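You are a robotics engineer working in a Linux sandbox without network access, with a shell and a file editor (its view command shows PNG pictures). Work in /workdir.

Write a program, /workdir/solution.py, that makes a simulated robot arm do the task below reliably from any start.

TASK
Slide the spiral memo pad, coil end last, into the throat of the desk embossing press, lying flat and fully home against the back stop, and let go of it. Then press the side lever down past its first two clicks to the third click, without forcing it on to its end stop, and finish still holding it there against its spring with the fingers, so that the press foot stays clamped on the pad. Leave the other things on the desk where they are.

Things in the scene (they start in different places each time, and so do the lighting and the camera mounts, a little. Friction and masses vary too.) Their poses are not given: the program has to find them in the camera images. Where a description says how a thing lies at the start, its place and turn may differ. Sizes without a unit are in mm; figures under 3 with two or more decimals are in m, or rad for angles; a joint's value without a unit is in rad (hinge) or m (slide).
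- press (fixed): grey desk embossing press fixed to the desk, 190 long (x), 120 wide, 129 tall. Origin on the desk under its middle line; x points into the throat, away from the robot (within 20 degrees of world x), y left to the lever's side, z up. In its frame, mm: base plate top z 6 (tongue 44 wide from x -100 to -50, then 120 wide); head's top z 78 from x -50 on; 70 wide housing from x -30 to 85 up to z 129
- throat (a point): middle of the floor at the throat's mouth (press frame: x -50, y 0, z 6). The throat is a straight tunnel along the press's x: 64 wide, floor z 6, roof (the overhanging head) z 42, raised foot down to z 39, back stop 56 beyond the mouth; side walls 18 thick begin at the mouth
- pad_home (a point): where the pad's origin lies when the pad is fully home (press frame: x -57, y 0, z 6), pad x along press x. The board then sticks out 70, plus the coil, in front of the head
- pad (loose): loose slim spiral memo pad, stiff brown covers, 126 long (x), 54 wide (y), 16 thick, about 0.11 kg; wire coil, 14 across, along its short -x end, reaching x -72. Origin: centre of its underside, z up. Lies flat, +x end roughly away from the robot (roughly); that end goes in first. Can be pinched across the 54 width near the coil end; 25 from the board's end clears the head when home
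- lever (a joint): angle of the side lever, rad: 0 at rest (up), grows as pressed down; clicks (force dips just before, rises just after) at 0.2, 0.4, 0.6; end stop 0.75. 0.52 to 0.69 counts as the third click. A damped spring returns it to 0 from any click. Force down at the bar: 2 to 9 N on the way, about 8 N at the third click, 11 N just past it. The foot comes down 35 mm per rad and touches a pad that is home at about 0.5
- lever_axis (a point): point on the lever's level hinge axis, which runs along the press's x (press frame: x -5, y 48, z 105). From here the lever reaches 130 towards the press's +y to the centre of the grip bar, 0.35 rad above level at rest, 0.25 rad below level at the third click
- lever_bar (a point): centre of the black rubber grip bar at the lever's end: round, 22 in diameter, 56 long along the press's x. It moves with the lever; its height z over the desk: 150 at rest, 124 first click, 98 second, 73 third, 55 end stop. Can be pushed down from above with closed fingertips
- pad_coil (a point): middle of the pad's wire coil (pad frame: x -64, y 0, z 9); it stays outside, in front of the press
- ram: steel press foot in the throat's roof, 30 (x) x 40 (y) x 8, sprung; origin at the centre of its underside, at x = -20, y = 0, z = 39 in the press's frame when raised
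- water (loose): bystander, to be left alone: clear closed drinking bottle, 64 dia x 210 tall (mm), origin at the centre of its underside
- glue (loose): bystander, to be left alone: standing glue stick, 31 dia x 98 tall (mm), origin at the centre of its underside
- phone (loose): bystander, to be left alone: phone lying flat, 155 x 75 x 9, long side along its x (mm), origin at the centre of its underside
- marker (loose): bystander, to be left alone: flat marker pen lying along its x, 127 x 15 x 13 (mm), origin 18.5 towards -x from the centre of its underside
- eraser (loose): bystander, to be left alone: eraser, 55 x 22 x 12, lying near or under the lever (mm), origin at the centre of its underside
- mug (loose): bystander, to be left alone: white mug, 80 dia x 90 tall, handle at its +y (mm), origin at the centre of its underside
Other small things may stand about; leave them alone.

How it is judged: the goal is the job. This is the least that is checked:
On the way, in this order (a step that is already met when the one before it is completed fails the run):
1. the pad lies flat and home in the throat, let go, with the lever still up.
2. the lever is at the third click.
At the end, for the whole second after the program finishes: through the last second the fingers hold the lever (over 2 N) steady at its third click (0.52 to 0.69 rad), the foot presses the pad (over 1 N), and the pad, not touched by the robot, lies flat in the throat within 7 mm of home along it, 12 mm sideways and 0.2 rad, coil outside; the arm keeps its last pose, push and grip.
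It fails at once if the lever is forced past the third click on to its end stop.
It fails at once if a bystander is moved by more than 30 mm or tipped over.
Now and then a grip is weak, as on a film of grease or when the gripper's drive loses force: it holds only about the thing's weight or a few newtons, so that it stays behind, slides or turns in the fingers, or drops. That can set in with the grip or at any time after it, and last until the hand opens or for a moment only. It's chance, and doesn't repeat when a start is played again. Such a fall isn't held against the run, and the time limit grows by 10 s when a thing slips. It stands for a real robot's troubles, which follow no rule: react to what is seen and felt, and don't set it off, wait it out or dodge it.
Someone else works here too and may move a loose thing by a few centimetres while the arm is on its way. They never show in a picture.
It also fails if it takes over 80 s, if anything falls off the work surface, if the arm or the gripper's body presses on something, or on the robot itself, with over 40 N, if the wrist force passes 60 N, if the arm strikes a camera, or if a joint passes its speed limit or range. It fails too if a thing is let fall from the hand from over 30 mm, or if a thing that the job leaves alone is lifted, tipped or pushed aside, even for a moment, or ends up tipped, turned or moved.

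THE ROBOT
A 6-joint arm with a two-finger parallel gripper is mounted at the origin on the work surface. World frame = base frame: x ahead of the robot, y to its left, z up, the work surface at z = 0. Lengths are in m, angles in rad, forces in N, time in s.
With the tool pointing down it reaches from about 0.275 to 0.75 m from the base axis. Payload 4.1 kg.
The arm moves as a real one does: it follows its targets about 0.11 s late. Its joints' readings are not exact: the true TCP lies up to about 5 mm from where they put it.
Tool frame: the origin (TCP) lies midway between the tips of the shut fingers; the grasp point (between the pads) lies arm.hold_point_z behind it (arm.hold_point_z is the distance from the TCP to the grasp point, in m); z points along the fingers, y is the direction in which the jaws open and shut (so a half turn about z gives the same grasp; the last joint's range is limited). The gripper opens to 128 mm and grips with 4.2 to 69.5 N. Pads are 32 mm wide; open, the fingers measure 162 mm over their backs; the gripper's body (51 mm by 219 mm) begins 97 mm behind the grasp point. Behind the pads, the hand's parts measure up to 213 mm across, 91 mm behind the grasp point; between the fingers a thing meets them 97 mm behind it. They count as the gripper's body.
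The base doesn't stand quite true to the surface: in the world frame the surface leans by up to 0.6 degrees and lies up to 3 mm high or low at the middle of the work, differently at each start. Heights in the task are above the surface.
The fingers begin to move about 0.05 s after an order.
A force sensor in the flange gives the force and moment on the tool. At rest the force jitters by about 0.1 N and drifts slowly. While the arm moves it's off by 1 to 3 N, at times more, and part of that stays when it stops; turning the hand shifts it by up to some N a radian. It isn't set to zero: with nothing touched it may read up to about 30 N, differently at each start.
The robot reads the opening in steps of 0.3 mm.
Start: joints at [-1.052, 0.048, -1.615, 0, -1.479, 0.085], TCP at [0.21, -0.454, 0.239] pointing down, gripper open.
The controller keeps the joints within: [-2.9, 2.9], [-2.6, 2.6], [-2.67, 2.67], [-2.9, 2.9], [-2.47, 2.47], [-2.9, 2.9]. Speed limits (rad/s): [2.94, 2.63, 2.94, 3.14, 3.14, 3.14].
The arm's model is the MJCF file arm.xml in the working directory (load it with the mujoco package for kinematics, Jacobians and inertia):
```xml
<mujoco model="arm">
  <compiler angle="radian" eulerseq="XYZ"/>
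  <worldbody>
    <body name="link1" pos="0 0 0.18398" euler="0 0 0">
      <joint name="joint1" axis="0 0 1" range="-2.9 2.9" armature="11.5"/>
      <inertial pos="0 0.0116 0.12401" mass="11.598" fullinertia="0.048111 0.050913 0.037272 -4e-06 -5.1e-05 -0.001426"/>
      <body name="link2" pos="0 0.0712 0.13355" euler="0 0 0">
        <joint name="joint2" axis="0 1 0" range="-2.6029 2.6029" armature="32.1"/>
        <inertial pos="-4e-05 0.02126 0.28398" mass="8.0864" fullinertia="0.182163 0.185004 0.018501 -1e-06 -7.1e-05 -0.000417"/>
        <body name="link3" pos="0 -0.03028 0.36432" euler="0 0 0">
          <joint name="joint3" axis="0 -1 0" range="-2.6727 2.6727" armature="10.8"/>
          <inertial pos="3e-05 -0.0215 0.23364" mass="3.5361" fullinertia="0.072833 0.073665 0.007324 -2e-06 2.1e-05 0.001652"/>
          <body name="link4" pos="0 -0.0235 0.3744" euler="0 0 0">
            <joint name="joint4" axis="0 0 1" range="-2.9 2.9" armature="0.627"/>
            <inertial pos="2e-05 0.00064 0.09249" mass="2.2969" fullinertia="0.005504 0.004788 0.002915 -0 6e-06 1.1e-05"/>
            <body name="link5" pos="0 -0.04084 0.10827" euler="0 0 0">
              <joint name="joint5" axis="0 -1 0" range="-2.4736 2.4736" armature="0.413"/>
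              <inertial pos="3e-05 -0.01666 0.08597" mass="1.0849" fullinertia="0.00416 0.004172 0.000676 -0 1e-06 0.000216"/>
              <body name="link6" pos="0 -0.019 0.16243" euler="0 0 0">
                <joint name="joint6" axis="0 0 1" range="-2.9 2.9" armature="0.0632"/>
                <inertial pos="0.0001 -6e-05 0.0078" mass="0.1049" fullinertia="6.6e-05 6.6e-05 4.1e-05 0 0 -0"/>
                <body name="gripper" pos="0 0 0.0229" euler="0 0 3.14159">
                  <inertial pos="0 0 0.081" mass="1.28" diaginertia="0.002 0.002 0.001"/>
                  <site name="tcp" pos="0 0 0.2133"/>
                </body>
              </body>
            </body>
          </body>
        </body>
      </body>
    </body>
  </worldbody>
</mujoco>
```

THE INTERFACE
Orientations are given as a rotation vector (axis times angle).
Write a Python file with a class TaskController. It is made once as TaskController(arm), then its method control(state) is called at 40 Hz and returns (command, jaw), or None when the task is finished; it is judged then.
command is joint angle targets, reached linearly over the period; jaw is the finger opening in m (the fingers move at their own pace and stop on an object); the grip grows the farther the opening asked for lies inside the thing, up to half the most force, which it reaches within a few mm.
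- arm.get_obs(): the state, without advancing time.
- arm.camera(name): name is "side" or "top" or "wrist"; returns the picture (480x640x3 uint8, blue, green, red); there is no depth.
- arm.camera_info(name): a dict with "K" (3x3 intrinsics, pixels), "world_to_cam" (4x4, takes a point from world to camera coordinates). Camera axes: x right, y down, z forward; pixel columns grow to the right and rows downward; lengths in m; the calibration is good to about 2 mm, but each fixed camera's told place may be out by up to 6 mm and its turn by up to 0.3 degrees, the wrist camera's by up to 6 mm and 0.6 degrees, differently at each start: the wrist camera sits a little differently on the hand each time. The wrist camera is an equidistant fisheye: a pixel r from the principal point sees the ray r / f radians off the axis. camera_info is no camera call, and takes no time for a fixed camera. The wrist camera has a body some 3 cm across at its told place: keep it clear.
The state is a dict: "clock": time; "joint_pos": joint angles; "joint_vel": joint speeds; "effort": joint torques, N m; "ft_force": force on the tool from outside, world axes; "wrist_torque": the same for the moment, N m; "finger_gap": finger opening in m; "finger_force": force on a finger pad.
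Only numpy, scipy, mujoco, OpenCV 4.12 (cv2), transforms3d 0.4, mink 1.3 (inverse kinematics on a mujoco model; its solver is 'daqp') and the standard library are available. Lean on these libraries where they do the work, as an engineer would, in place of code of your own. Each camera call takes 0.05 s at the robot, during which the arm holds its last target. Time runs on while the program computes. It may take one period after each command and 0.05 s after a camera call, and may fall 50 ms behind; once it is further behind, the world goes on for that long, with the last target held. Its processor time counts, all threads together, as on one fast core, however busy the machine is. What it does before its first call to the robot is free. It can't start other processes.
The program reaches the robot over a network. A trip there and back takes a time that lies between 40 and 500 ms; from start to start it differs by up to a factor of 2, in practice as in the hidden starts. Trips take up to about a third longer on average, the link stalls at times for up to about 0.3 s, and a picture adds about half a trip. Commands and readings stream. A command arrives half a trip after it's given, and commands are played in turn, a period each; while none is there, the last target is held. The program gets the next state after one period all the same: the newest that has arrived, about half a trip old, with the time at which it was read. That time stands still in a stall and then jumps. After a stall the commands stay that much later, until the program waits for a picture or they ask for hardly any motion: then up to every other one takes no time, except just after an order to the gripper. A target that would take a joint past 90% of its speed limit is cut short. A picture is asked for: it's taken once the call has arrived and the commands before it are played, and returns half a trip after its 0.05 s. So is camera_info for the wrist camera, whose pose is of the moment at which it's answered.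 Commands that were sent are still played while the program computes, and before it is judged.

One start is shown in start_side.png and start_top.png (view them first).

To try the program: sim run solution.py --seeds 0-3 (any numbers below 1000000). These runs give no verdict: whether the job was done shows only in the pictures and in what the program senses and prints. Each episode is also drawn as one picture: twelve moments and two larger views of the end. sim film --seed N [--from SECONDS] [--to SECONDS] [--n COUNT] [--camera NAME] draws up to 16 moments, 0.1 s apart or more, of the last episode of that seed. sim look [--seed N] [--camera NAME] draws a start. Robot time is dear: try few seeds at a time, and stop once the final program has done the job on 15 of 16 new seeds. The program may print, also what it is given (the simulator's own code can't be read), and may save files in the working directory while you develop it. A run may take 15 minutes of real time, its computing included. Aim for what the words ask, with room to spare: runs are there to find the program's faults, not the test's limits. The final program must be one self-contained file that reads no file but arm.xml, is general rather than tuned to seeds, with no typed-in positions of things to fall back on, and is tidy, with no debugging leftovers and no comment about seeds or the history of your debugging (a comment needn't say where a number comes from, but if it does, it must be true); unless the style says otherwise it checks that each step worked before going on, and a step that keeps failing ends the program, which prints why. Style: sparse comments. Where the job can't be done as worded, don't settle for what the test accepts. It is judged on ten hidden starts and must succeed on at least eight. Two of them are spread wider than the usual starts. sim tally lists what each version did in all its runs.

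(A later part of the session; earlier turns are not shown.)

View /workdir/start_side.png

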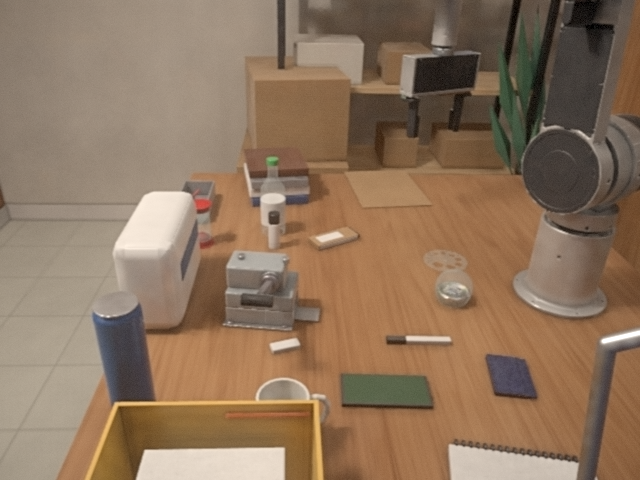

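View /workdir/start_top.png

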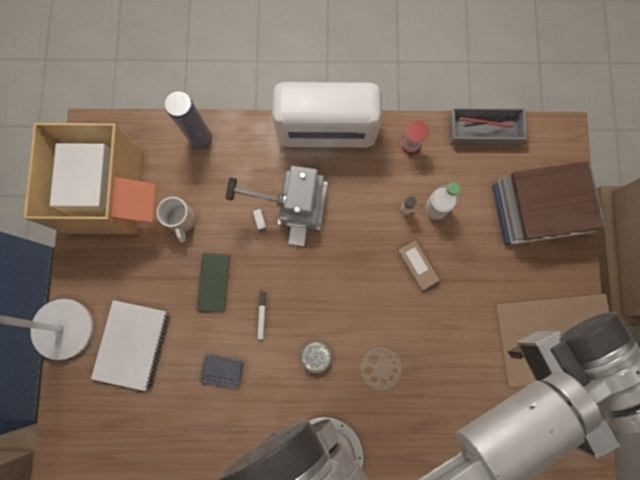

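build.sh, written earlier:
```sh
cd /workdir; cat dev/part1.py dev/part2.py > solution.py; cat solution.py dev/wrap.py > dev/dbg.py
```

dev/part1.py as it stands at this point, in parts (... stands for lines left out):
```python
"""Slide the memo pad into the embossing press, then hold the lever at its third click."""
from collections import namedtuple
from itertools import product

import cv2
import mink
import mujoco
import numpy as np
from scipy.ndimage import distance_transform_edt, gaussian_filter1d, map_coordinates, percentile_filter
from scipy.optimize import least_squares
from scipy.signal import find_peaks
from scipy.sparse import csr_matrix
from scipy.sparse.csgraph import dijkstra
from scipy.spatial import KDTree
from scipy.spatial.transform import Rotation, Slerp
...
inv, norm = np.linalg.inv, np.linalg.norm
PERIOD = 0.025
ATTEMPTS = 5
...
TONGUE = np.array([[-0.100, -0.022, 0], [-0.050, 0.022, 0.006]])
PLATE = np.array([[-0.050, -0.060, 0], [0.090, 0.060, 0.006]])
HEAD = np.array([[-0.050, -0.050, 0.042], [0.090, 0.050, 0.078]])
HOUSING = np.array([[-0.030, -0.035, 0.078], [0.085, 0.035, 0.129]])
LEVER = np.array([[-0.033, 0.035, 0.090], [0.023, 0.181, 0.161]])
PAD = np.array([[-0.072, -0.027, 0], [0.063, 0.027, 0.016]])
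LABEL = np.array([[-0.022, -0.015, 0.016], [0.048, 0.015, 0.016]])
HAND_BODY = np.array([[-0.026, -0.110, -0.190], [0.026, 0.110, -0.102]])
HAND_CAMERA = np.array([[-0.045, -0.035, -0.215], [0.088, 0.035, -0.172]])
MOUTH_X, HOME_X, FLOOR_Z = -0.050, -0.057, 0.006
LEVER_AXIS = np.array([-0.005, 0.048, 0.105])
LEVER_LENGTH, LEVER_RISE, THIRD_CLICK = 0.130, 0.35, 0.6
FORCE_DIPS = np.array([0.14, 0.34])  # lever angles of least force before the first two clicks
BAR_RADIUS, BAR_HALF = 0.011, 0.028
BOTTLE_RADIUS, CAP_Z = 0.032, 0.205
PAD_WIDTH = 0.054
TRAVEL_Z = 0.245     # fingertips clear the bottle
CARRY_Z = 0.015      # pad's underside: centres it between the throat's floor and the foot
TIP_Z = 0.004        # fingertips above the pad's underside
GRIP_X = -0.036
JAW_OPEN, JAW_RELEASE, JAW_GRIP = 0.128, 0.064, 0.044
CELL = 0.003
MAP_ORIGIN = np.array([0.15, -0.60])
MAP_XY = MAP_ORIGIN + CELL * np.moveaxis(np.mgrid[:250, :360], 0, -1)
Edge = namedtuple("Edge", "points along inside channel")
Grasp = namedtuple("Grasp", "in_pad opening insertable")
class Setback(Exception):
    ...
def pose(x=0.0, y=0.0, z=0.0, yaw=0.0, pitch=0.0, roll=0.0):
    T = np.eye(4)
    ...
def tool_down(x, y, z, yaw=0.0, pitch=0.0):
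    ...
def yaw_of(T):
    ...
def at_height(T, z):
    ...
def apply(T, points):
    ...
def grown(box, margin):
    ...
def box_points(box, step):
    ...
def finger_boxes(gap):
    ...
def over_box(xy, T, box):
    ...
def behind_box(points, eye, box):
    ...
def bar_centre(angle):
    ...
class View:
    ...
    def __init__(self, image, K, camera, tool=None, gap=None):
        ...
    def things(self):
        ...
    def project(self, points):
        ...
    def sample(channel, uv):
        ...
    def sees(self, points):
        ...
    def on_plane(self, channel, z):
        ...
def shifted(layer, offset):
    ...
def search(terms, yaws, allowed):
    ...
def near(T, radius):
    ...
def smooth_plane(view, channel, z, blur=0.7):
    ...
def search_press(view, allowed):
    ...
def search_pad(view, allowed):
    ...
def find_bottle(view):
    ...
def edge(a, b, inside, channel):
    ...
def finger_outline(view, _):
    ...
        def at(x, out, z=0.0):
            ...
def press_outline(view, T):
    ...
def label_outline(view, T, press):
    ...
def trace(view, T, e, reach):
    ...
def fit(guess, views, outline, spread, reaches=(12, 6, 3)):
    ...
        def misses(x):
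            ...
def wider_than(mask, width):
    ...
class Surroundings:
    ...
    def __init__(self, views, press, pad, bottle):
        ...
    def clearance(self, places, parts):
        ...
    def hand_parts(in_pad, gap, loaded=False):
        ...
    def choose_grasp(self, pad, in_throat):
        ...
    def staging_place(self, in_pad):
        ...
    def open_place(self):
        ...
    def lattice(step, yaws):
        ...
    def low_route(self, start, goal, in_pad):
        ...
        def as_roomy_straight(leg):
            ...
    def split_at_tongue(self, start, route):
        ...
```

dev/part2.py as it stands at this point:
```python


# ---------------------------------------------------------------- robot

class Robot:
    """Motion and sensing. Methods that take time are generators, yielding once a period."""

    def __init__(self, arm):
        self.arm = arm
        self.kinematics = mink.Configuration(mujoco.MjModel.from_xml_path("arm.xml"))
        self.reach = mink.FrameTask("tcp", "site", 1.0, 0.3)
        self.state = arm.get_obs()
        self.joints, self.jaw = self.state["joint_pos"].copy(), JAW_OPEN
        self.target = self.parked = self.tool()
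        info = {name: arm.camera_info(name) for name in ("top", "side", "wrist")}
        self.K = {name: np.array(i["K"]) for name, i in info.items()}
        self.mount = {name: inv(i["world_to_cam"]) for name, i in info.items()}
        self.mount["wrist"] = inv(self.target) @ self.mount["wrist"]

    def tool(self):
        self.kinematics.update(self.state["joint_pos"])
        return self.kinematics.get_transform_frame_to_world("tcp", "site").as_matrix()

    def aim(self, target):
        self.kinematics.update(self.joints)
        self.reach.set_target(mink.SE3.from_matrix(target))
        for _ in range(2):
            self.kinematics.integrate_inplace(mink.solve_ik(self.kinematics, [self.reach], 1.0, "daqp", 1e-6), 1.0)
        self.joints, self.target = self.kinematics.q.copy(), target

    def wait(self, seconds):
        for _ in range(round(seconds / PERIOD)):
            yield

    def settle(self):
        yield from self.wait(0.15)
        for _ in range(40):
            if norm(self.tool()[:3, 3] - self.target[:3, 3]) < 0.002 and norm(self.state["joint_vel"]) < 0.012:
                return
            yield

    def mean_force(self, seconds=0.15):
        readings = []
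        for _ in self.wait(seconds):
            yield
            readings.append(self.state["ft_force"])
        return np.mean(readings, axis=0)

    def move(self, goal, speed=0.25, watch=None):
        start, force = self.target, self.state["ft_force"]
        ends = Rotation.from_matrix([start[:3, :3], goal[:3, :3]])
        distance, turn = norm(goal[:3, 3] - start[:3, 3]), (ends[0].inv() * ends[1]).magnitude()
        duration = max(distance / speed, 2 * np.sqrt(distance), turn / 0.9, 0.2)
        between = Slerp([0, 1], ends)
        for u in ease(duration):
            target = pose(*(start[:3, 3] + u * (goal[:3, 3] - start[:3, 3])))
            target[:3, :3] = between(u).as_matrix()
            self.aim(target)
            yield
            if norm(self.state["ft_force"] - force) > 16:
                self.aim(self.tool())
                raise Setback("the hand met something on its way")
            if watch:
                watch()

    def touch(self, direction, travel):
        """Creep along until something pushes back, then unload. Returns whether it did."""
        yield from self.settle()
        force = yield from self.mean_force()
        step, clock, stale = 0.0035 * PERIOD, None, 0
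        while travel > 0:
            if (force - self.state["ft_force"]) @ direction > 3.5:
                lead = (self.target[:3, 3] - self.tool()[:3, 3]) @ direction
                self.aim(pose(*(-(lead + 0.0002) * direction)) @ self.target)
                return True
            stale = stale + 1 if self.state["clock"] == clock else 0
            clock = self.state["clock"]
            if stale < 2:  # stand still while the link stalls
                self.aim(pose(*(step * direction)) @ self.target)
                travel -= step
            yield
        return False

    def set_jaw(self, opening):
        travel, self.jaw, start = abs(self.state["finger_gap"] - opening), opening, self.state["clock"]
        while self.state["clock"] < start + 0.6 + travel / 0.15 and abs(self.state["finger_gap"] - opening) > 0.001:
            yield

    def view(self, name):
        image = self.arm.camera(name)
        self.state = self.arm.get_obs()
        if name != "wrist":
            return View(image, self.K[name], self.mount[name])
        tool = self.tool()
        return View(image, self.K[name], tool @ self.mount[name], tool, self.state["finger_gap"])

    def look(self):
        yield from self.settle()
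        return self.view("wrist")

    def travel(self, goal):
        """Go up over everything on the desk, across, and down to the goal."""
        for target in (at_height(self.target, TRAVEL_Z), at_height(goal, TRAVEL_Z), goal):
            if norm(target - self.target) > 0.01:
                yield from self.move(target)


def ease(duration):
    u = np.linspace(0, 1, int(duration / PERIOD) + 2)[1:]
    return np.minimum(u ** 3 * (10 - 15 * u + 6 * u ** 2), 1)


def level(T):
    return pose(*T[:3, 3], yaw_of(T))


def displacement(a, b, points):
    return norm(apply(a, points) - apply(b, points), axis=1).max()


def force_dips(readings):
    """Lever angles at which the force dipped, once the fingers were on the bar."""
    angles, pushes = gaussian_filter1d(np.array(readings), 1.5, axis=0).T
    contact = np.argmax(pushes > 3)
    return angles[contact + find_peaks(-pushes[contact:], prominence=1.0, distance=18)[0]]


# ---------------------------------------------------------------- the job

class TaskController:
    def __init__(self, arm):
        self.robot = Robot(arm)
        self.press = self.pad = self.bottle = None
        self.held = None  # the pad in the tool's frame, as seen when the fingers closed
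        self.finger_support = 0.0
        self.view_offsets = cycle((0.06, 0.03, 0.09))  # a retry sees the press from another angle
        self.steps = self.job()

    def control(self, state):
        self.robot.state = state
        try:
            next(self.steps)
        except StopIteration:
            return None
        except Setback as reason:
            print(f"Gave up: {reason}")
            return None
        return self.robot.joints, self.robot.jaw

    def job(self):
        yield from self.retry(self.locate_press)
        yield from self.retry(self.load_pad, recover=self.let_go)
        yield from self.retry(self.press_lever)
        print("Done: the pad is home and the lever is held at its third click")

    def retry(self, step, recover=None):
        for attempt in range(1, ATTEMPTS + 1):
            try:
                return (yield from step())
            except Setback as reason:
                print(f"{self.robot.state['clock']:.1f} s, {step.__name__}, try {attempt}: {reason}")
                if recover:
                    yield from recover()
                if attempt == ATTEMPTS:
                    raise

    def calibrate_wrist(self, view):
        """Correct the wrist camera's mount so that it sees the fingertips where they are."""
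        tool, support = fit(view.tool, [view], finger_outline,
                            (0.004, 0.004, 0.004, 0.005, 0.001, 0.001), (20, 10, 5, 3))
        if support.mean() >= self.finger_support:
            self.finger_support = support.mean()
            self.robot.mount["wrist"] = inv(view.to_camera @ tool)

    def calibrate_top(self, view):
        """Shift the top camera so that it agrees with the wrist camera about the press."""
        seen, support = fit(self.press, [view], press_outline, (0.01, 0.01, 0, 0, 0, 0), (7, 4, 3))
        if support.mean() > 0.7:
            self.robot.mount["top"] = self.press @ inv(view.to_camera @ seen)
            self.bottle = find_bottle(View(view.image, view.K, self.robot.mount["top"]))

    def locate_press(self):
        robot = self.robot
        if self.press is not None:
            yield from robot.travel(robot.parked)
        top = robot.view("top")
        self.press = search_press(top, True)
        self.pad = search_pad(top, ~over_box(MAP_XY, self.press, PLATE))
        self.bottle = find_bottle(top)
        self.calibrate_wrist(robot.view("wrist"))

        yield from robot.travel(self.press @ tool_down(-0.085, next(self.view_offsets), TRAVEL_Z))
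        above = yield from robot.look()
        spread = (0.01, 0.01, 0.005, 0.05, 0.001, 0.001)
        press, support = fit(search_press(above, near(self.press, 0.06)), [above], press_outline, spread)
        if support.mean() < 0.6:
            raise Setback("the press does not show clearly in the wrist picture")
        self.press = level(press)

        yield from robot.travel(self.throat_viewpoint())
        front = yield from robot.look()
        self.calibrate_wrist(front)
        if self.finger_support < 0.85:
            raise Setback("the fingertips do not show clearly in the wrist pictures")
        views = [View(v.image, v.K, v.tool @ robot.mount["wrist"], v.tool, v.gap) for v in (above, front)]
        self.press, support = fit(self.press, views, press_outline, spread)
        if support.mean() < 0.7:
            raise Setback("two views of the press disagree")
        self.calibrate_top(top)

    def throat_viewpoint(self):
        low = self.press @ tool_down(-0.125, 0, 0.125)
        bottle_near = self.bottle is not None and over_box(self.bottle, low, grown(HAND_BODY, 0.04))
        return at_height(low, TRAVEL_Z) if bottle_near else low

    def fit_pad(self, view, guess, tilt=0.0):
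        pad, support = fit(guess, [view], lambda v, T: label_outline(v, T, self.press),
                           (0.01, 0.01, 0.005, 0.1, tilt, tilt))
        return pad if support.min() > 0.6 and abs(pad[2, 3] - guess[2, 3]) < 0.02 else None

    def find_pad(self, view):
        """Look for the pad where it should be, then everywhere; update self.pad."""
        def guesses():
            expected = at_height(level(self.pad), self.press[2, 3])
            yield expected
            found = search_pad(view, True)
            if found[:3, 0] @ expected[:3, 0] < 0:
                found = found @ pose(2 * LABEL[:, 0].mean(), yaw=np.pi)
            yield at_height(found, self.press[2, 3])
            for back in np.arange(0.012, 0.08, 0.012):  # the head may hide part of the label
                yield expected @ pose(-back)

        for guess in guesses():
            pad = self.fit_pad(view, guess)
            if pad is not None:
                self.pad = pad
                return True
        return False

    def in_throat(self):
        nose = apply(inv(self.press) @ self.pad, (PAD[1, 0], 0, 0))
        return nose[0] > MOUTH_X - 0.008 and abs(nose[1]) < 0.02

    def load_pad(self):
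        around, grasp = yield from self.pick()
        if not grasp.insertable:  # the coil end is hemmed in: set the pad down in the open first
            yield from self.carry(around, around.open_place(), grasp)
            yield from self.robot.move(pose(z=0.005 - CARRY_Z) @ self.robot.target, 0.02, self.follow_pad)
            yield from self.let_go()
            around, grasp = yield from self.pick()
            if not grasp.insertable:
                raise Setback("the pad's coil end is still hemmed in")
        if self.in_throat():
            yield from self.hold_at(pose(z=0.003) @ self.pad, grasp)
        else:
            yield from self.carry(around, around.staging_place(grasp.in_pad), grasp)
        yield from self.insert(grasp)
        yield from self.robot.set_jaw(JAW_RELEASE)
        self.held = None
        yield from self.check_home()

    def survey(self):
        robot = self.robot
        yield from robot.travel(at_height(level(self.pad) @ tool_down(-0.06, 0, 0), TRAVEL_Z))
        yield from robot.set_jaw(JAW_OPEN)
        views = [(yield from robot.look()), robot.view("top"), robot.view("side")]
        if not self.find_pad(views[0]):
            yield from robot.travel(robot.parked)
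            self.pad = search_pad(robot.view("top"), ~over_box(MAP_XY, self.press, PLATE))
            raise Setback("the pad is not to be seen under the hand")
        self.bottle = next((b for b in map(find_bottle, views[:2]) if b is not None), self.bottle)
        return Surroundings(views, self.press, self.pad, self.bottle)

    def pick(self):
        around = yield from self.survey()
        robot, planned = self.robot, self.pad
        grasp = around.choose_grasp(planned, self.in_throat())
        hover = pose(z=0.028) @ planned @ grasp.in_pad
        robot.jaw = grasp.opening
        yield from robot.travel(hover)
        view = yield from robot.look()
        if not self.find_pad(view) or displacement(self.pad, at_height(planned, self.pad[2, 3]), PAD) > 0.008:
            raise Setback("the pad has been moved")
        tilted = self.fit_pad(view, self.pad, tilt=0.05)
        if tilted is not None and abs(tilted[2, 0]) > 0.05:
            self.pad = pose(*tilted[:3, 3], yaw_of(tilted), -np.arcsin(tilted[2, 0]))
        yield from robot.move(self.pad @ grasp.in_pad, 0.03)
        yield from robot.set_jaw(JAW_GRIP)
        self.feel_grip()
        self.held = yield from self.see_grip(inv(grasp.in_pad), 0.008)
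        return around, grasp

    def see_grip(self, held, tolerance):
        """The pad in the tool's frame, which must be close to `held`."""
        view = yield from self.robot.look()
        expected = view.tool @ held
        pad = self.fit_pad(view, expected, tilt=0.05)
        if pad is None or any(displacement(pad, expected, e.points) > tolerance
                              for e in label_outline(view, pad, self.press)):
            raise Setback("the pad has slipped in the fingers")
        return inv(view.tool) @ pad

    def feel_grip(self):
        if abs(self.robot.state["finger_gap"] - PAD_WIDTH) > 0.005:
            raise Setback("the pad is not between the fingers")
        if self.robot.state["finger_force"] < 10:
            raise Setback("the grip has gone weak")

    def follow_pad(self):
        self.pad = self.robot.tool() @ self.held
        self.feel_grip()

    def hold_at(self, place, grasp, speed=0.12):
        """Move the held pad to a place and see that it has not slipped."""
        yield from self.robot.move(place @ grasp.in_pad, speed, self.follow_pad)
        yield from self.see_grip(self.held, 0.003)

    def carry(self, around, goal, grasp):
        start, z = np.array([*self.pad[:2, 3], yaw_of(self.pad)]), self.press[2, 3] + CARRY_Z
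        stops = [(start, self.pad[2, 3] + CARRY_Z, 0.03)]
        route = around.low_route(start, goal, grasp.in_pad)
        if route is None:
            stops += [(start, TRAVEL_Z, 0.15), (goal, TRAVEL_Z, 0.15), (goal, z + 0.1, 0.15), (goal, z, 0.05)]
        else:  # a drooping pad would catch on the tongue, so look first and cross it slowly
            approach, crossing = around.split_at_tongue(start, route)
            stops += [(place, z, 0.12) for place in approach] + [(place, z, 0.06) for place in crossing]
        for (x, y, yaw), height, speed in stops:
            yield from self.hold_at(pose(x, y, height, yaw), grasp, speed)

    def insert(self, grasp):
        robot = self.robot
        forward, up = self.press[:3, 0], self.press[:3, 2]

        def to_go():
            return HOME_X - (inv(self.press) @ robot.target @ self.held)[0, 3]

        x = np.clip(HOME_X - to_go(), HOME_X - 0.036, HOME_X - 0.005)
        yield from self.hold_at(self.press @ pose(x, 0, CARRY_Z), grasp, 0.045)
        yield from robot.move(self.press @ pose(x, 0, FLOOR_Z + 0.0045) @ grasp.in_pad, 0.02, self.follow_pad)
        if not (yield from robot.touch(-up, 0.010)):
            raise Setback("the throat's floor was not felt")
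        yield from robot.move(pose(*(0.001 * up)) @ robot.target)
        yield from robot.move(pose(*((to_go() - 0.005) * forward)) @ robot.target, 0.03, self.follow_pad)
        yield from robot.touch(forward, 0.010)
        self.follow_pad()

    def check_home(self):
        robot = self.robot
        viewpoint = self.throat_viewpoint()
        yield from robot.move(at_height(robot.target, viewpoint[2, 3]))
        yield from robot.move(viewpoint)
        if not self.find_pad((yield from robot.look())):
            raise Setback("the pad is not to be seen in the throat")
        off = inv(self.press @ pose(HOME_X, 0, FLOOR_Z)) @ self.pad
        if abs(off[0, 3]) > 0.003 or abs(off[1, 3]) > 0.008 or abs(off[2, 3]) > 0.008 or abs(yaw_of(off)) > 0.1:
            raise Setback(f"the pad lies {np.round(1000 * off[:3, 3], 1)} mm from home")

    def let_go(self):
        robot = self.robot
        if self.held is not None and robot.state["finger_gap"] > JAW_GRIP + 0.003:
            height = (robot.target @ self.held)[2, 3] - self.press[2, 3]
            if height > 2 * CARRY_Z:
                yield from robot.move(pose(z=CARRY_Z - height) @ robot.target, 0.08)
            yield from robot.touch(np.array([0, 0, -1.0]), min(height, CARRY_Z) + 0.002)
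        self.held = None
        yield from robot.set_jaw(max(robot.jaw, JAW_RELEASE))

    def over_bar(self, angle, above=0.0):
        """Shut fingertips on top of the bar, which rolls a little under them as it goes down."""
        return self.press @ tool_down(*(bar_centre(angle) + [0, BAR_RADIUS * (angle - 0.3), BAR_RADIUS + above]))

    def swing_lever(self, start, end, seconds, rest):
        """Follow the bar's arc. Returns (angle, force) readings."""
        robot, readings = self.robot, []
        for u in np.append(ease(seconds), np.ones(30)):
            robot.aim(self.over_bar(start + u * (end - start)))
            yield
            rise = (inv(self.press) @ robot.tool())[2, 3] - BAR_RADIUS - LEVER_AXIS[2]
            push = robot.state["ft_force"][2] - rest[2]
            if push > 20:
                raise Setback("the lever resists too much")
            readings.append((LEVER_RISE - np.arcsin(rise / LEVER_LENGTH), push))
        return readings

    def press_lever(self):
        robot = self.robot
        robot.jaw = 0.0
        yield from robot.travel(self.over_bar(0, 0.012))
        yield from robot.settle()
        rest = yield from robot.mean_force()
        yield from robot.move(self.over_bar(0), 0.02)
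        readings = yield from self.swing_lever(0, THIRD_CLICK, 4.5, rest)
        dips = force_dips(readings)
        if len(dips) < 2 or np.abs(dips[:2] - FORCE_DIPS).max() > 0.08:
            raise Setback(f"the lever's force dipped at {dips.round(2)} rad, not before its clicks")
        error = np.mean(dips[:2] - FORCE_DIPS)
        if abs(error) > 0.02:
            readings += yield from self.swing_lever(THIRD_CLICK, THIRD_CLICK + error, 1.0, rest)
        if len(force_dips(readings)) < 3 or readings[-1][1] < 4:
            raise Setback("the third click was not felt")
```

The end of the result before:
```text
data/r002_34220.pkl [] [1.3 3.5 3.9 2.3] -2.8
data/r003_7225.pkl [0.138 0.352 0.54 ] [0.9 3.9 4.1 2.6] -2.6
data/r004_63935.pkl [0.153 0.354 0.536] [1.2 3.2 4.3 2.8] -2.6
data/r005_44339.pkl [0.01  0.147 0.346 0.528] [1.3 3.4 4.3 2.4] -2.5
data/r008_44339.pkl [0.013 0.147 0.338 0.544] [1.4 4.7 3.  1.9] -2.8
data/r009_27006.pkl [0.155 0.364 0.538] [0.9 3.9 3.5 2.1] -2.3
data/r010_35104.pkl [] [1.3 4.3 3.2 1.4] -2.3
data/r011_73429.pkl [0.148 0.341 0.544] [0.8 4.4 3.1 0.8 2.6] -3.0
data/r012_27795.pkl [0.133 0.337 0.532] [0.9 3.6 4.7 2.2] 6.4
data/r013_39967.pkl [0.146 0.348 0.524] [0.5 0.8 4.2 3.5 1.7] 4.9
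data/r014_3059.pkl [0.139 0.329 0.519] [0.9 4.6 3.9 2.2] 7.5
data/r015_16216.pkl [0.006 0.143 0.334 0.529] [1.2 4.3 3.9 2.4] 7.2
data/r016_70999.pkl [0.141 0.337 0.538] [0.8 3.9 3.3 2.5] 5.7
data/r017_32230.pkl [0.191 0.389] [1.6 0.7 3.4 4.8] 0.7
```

```bash
cd /workdir; python - <<'E'
def rep(s,a,b):
    assert s.count(a)==1,a
    return s.replace(a,b)
s=open('dev/part1.py').read()
s=rep(s,"import product","import cycle, product")
open('dev/part1.py','w').write(s)
s=open('dev/part2.py').read()
s=rep(s,'''def force_dips(readings):
    """Lever angles at which the force dipped, once the fingers were on the bar."""
    angles, pushes = gaussian_filter1d(np.array(readings), 1.5, axis=0).T
    contact = np.argmax(pushes > 3)
    return angles[contact + find_peaks(-pushes[contact:], prominence=1.0, distance=18)[0]]
''','''def force_dips(readings):
    """Lever angles at which the force dipped clearly."""
    angles, pushes = gaussian_filter1d(np.array(readings), 1.5, axis=0).T
    dips = angles[find_peaks(-pushes, prominence=2.0)[0]]
    return dips[dips > 0.05]
''')
s=rep(s,'''        if len(force_dips(readings)) < 3 or readings[-1][1] < 4:
''','''        pushes = [push for angle, push in readings if angle > THIRD_CLICK + error - 0.1]
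        if not pushes or pushes[-1] < max(min(pushes) + 1.0, 4.0):
''')
open('dev/part2.py','w').write(s)
E
sh dev/build.sh; sim run dev/dbg.py --seeds 58,7,100-105 | grep -v drawn; python dev/show.py $(ls -t data/r* | head -6|sort)
```

View /workdir/dev/m.png

```text
seed 58: ran (46.03 s, 1.9 s of it while the program computed)
  peaks (forces smoothed over 0.04 s; joint_speed as a share of its limit): {'wrist_N': 12.91, 'joint_speed': 0.45}; upsets: ['pad was moved 17 mm at 9.8 s']
  printed:
     cal [ 2.7 -0.5 -0.9 -0.3 -0.  -0. ] 1.0
     press [592.8 104.1  -4.   -8.2   1.   -0.5] 0.98; cal [-0. -0. -0. -0. -0. -0.] 1.0
     press [593.3 104.4  -2.2  -8.3   0.7   0.1] 0.98; press [593.  105.6  -2.2  -8.3   0.7   0.1] 1.0; pad [ 523.1 -390.3   -1.5  -23.9    0.     0. ] grasp [-36.   0.   4.   0.   0. 180.] (0.1, True) gap 0.035
     29.2 touch True tool [-128.9    0.1   10.8] pad [-93.   -0.    6.8  -0.    1.1  -1.1]
     32.3 touch True tool [-93.8  -0.1  11.8] pad [-58.   -0.2   7.9  -0.    1.2  -1.2]
     35.1 home [-57.8  -0.8   8.7  -0.1  -0.7  -0.1]
     clicks [4.22 4.1  2.11] push 10.8
     dips [150. 357. 540.] end 0.592
    Done: the pad is home and the lever is held at its third click
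     shifts [0.8, 0.8, 1.0, 1.2, 1.2]
    /workdir/data/r020_32230.pkl
seed 7: ran (53.69 s, 1.82 s of it while the program computed)
  peaks (forces smoothed over 0.04 s; joint_speed as a share of its limit): {'wrist_N': 12.79, 'joint_speed': 0.53}
  printed:
     cal [-0.9 -0.1 -2.1 -0.3 -0.   0. ] 0.92
     press [619.1  98.3  -0.2  -7.8   0.2  -0.6] 0.96; cal [-0.1  0.1  0.2  0.1 -0.  -0. ] 1.0
     press [620.5  98.9   2.8  -7.8  -0.2   0.3] 0.97; press [619.4 101.8   2.8  -7.8  -0.2   0.3] 0.78; pad [ 363.9 -284.7    1.9   24.4    0.     0. ] grasp [-36.   0.   4.   0.   0. 180.] (0.1, True) gap 0.058
    16.6 s, load_pad, try 1: the pad has slipped in the fingers
     19.9 touch True tool [-231.3 -432.3    9.2] pad [-200.5 -412.8    4.8   32.3   -0.3   -0.7]
     pad [ 363.1 -284.6    1.4   24.3    0.     0. ] grasp [-36.   0.   4.   0.   0. 180.] (0.1, True) gap 0.058
     36.7 touch True tool [-129.     0.1   11. ] pad [-92.6   0.2   6.8   0.   -0.7  -0.5]
     40.2 touch True tool [-93.1  -0.1  12. ] pad [-56.7  -0.1   7.7   0.   -0.6  -0.6]
     42.9 home [-57.7  -0.8   8.3  -0.    0.2  -0.3]
     clicks [4.62 4.43] push 11.9
     dips [133. 345.] end 0.592
    Done: the pad is home and the lever is held at its third click
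     shifts [1.3, 2.0, 2.2, 2.3, 6.1]
    /workdir/data/r021_16216.pkl
seed 100: ran (43.04 s, 1.43 s of it while the program computed)
  peaks (forces smoothed over 0.04 s; joint_speed as a share of its limit): {'wrist_N': 12.84, 'joint_speed': 0.63}
  printed:
     cal [-4.1  1.1 -0.6  0.4 -0.  -0. ] 1.0
     press [592.6 -10.8  -2.  -13.6   0.3  -1.1] 0.99; cal [ 0.1  0.  -0.1 -0.  -0.   0. ] 1.0
     press [593.  -10.2   0.1 -13.5   0.2  -0.1] 0.99; press [588.1 -14.3   0.1 -13.5   0.2  -0.1] 1.0; pad [ 526.5 -324.2   -0.3   38.9    0.     0. ] grasp [-36.   0.   4.   0.   0. 180.] (0.1, True) gap 0.065
     26.5 touch True tool [-128.9    0.     8.9] pad [-92.9   0.5   5.1  -0.2   0.7   0.7]
     29.5 touch True tool [-94.4  -0.1  10. ] pad [-58.4   0.4   6.1  -0.1   0.8   0.7]
     32.3 home [-58.4  -0.8   4.6   0.2  -0.2   0.1]
     clicks [2.88 3.74 2.06] push 9.8
     dips [153. 355. 542.] end 0.594
    Done: the pad is home and the lever is held at its third click
     shifts [0.7, 0.7, 0.9, 0.9, 0.9]
    /workdir/data/r019_72908.pkl
seed 101: ran (40.23 s, 1.38 s of it while the program computed)
  peaks (forces smoothed over 0.04 s; joint_speed as a share of its limit): {'wrist_N': 11.97, 'joint_speed': 0.41}
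  printed:
     cal [-3.   2.  -2.4 -0.3 -0.   0. ] 1.0
     press [538.6 -35.   -4.4   4.    0.   -1.4] 0.98; cal [ 0.   0.   0.1  0.  -0.  -0. ] 1.0
     press [539.3 -34.2  -1.8   3.9  -0.3  -0.4] 0.99; press [539.8 -30.5  -1.8   3.9  -0.3  -0.4] 1.0; pad [ 497.7 -247.9   -1.3  -10.     0.     0. ] grasp [-46.   0.   4.   0.   0. 180.] (0.064, True) gap 0.019
     23.9 touch True tool [-139.     0.     8.9] pad [-92.8   0.3   5.    0.    0.2   0.7]
     27.1 touch True tool [-104.     0.     9.8] pad [-57.8   0.3   5.9  -0.    0.3   0.7]
     29.4 home [-58.3  -0.6   5.4  -0.2   0.4   0.4]
     clicks [4.41 4.  ] push 11.5
     dips [142. 336.] end 0.594
    Done: the pad is home and the lever is held at its third click
     shifts [0.5, 0.5, 0.7, 0.7, 1.7]
    /workdir/data/r018_64521.pkl
seed 102: ran (21.68 s, 2.23 s of it while the program computed)
  peaks (forces smoothed over 0.04 s; joint_speed as a share of its limit): {'wrist_N': 2.18, 'joint_speed': 0.42}; upsets: ['pad was moved 26 mm at 5.5 s']
  printed:
     cal [ 2.3  1.   4.7 -0.1 -0.   0. ] 1.0
     press [483.9 -92.9  -4.   -4.8   0.7  -0.5] 0.98; cal [ 0.  -0.1 -0.1  0.  -0.  -0. ] 1.0
     press [484.3 -92.   -2.5  -4.8   0.5   0.3] 0.98; press [489.7 -83.5  -2.5  -4.8   0.5   0.3] 1.0;9.9 s, load_pad, try 1: there is no room for the hand round the pad
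    12.9 s, load_pad, try 2: there is no room for the hand round the pad
    15.1 s, load_pad, try 3: there is no room for the hand round the pad
    17.3 s, load_pad, try 4: there is no room for the hand round the pad
    19.5 s, load_pad, try 5: there is no room for the hand round the pad
    Gave up: there is no room for the hand round the pad
     shifts []
    /workdir/data/r022_62688.pkl
seed 103: ran (40.95 s, 1.83 s of it while the program computed)
  peaks (forces smoothed over 0.04 s; joint_speed as a share of its limit): {'wrist_N': 12.73, 'joint_speed': 0.45}; upsets: ['pad was moved 18 mm at 8.4 s']
  printed:
     cal [-2.8  4.1 -0.3  0.2 -0.  -0. ] 0.92
     press [516.6  67.8 -10.2  12.2   0.5  -2.3] 0.87; cal [-0.1  0.2  0.1 -0.1 -0.   0. ] 1.0
     press [517.9  70.1  -2.4  12.2  -0.3  -0.1] 0.9; press [516.7  84.7  -2.4  12.2  -0.3  -0.1] 1.0; pad [ 449.8 -248.    -3.5   14.     0.     0. ] grasp [-36.   0.   4.   0.   0. 180.] (0.1, True) gap 0.103
     24.2 touch True tool [-129.    -0.     9.5] pad [-93.    0.3   5.4  -0.2   0.8  -0.1]
     27.5 touch True tool [-93.7  -0.   10.5] pad [-57.6   0.2   6.3  -0.2   0.9  -0.1]
     30.3 home [-58.2  -0.5   4.8  -0.    0.3   0.1]
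     clicks [3.56 4.24 2.25] push 12.0
     dips [122. 344. 541.] end 0.594
    Done: the pad is home and the lever is held at its third click
     shifts [0.9, 0.9, 1.4, 1.4, 1.7]
    /workdir/data/r023_16952.pkl
seed 104: ran (52.24 s, 1.7 s of it while the program computed)
  peaks (forces smoothed over 0.04 s; joint_speed as a share of its limit): {'wrist_N': 11.88, 'joint_speed': 0.37}
  printed:
     cal [-3.2  0.2 -1.6  0.1 -0.   0. ] 1.0
     press [606.9 -53.3  -1.5 -10.9   0.2  -1. ] 0.97; cal [ 0.   0.   0.1  0.  -0.  -0. ] 1.0
     press [607.3 -52.1   0.2 -10.8   0.2   0. ] 0.97; press [599.8 -45.    0.2 -10.8   0.2   0. ] 0.93; pad [ 360.8 -352.5   -1.7  -33.2    0.     0. ] grasp [-36.   0.   4.   0.   0. 180.] (0.1, True) gap 0.113
    16.3 s, load_pad, try 1: the grip has gone weak
     17.5 touch True tool [-219.1 -325.6   14.5] pad [-185.8 -338.7   10.7  -22.3    1.     1.3]
     pad [ 359.3 -351.5   -1.8  -32.9    0.     0. ] grasp [-36.   0.   4.   0.   0. 180.] (0.1, True) gap 0.110
     35.7 touch True tool [-128.9    0.     8.6] pad [-93.1   0.5   4.7  -0.    1.3   1. ]
     38.6 touch True tool [-94.7  -0.1   9.6] pad [-59.    0.3   5.6  -0.    1.4   1. ]
     41.4 home [-58.6  -1.1   4.1  -0.1  -0.2  -0. ]
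     clicks [3.25 3.41 2.87] push 10.7
     dips [145. 360. 537.] end 0.595
    Done: the pad is home and the lever is held at its third click
     shifts [1.2, 1.2, 1.2, 1.9, 2.1]
    /workdir/data/r024_12138.pkl
seed 105: ran (48.88 s, 2.64 s of it while the program computed)
  peaks (forces smoothed over 0.04 s; joint_speed as a share of its limit): {'wrist_N': 9.95, 'joint_speed': 0.44}; upsets: ['pad was moved 29 mm at 12.4 s']
  printed:
     cal [ 1.   6.6 -1.4 -0.5 -0.   0. ] 1.0
     press [642.2 109.5  -0.7   0.9   0.3  -1.4] 0.95; cal [-0.1 -0.   0.1  0.  -0.   0. ] 1.0
     press [642.9 110.5   3.3   1.    0.1  -0.1] 0.96; press [650.4 123.6   3.3   1.    0.1  -0.1] 0.87; pad [ 399.8 -288.6    7.6  -16.     0.     0. ] grasp [-36.   0.   4.   0.   0. 180.] (0.1, True) gap 0.098
    13.9 s, load_pad, try 1: the pad has been moved
     pad [ 422.2 -269.9    7.5  -16.1    0.     0. ] grasp [-36.   0.   4.   0.   0. 180.] (0.1, True) gap 0.112
     32.0 touch True tool [-129.   -0.   11.] pad [-92.8  -0.1   6.7   0.   -0.7  -1.1]
     35.3 touch True tool [-94.2  -0.1  12. ] pad [-58.   -0.1   7.6   0.   -0.6  -1.1]
     38.0 home [-58.1  -0.5   9.2  -0.   -0.1   0.1]
     clicks [3.38 4.15 2.8 ] push 10.2
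     dips [152. 367. 550.] end 0.594
    Done: the pad is home and the lever is held at its third click
     shifts [0.8, 0.9, 0.9, 0.9, 29.7]
    /workdir/data/r025_25826.pkl
8 run
```

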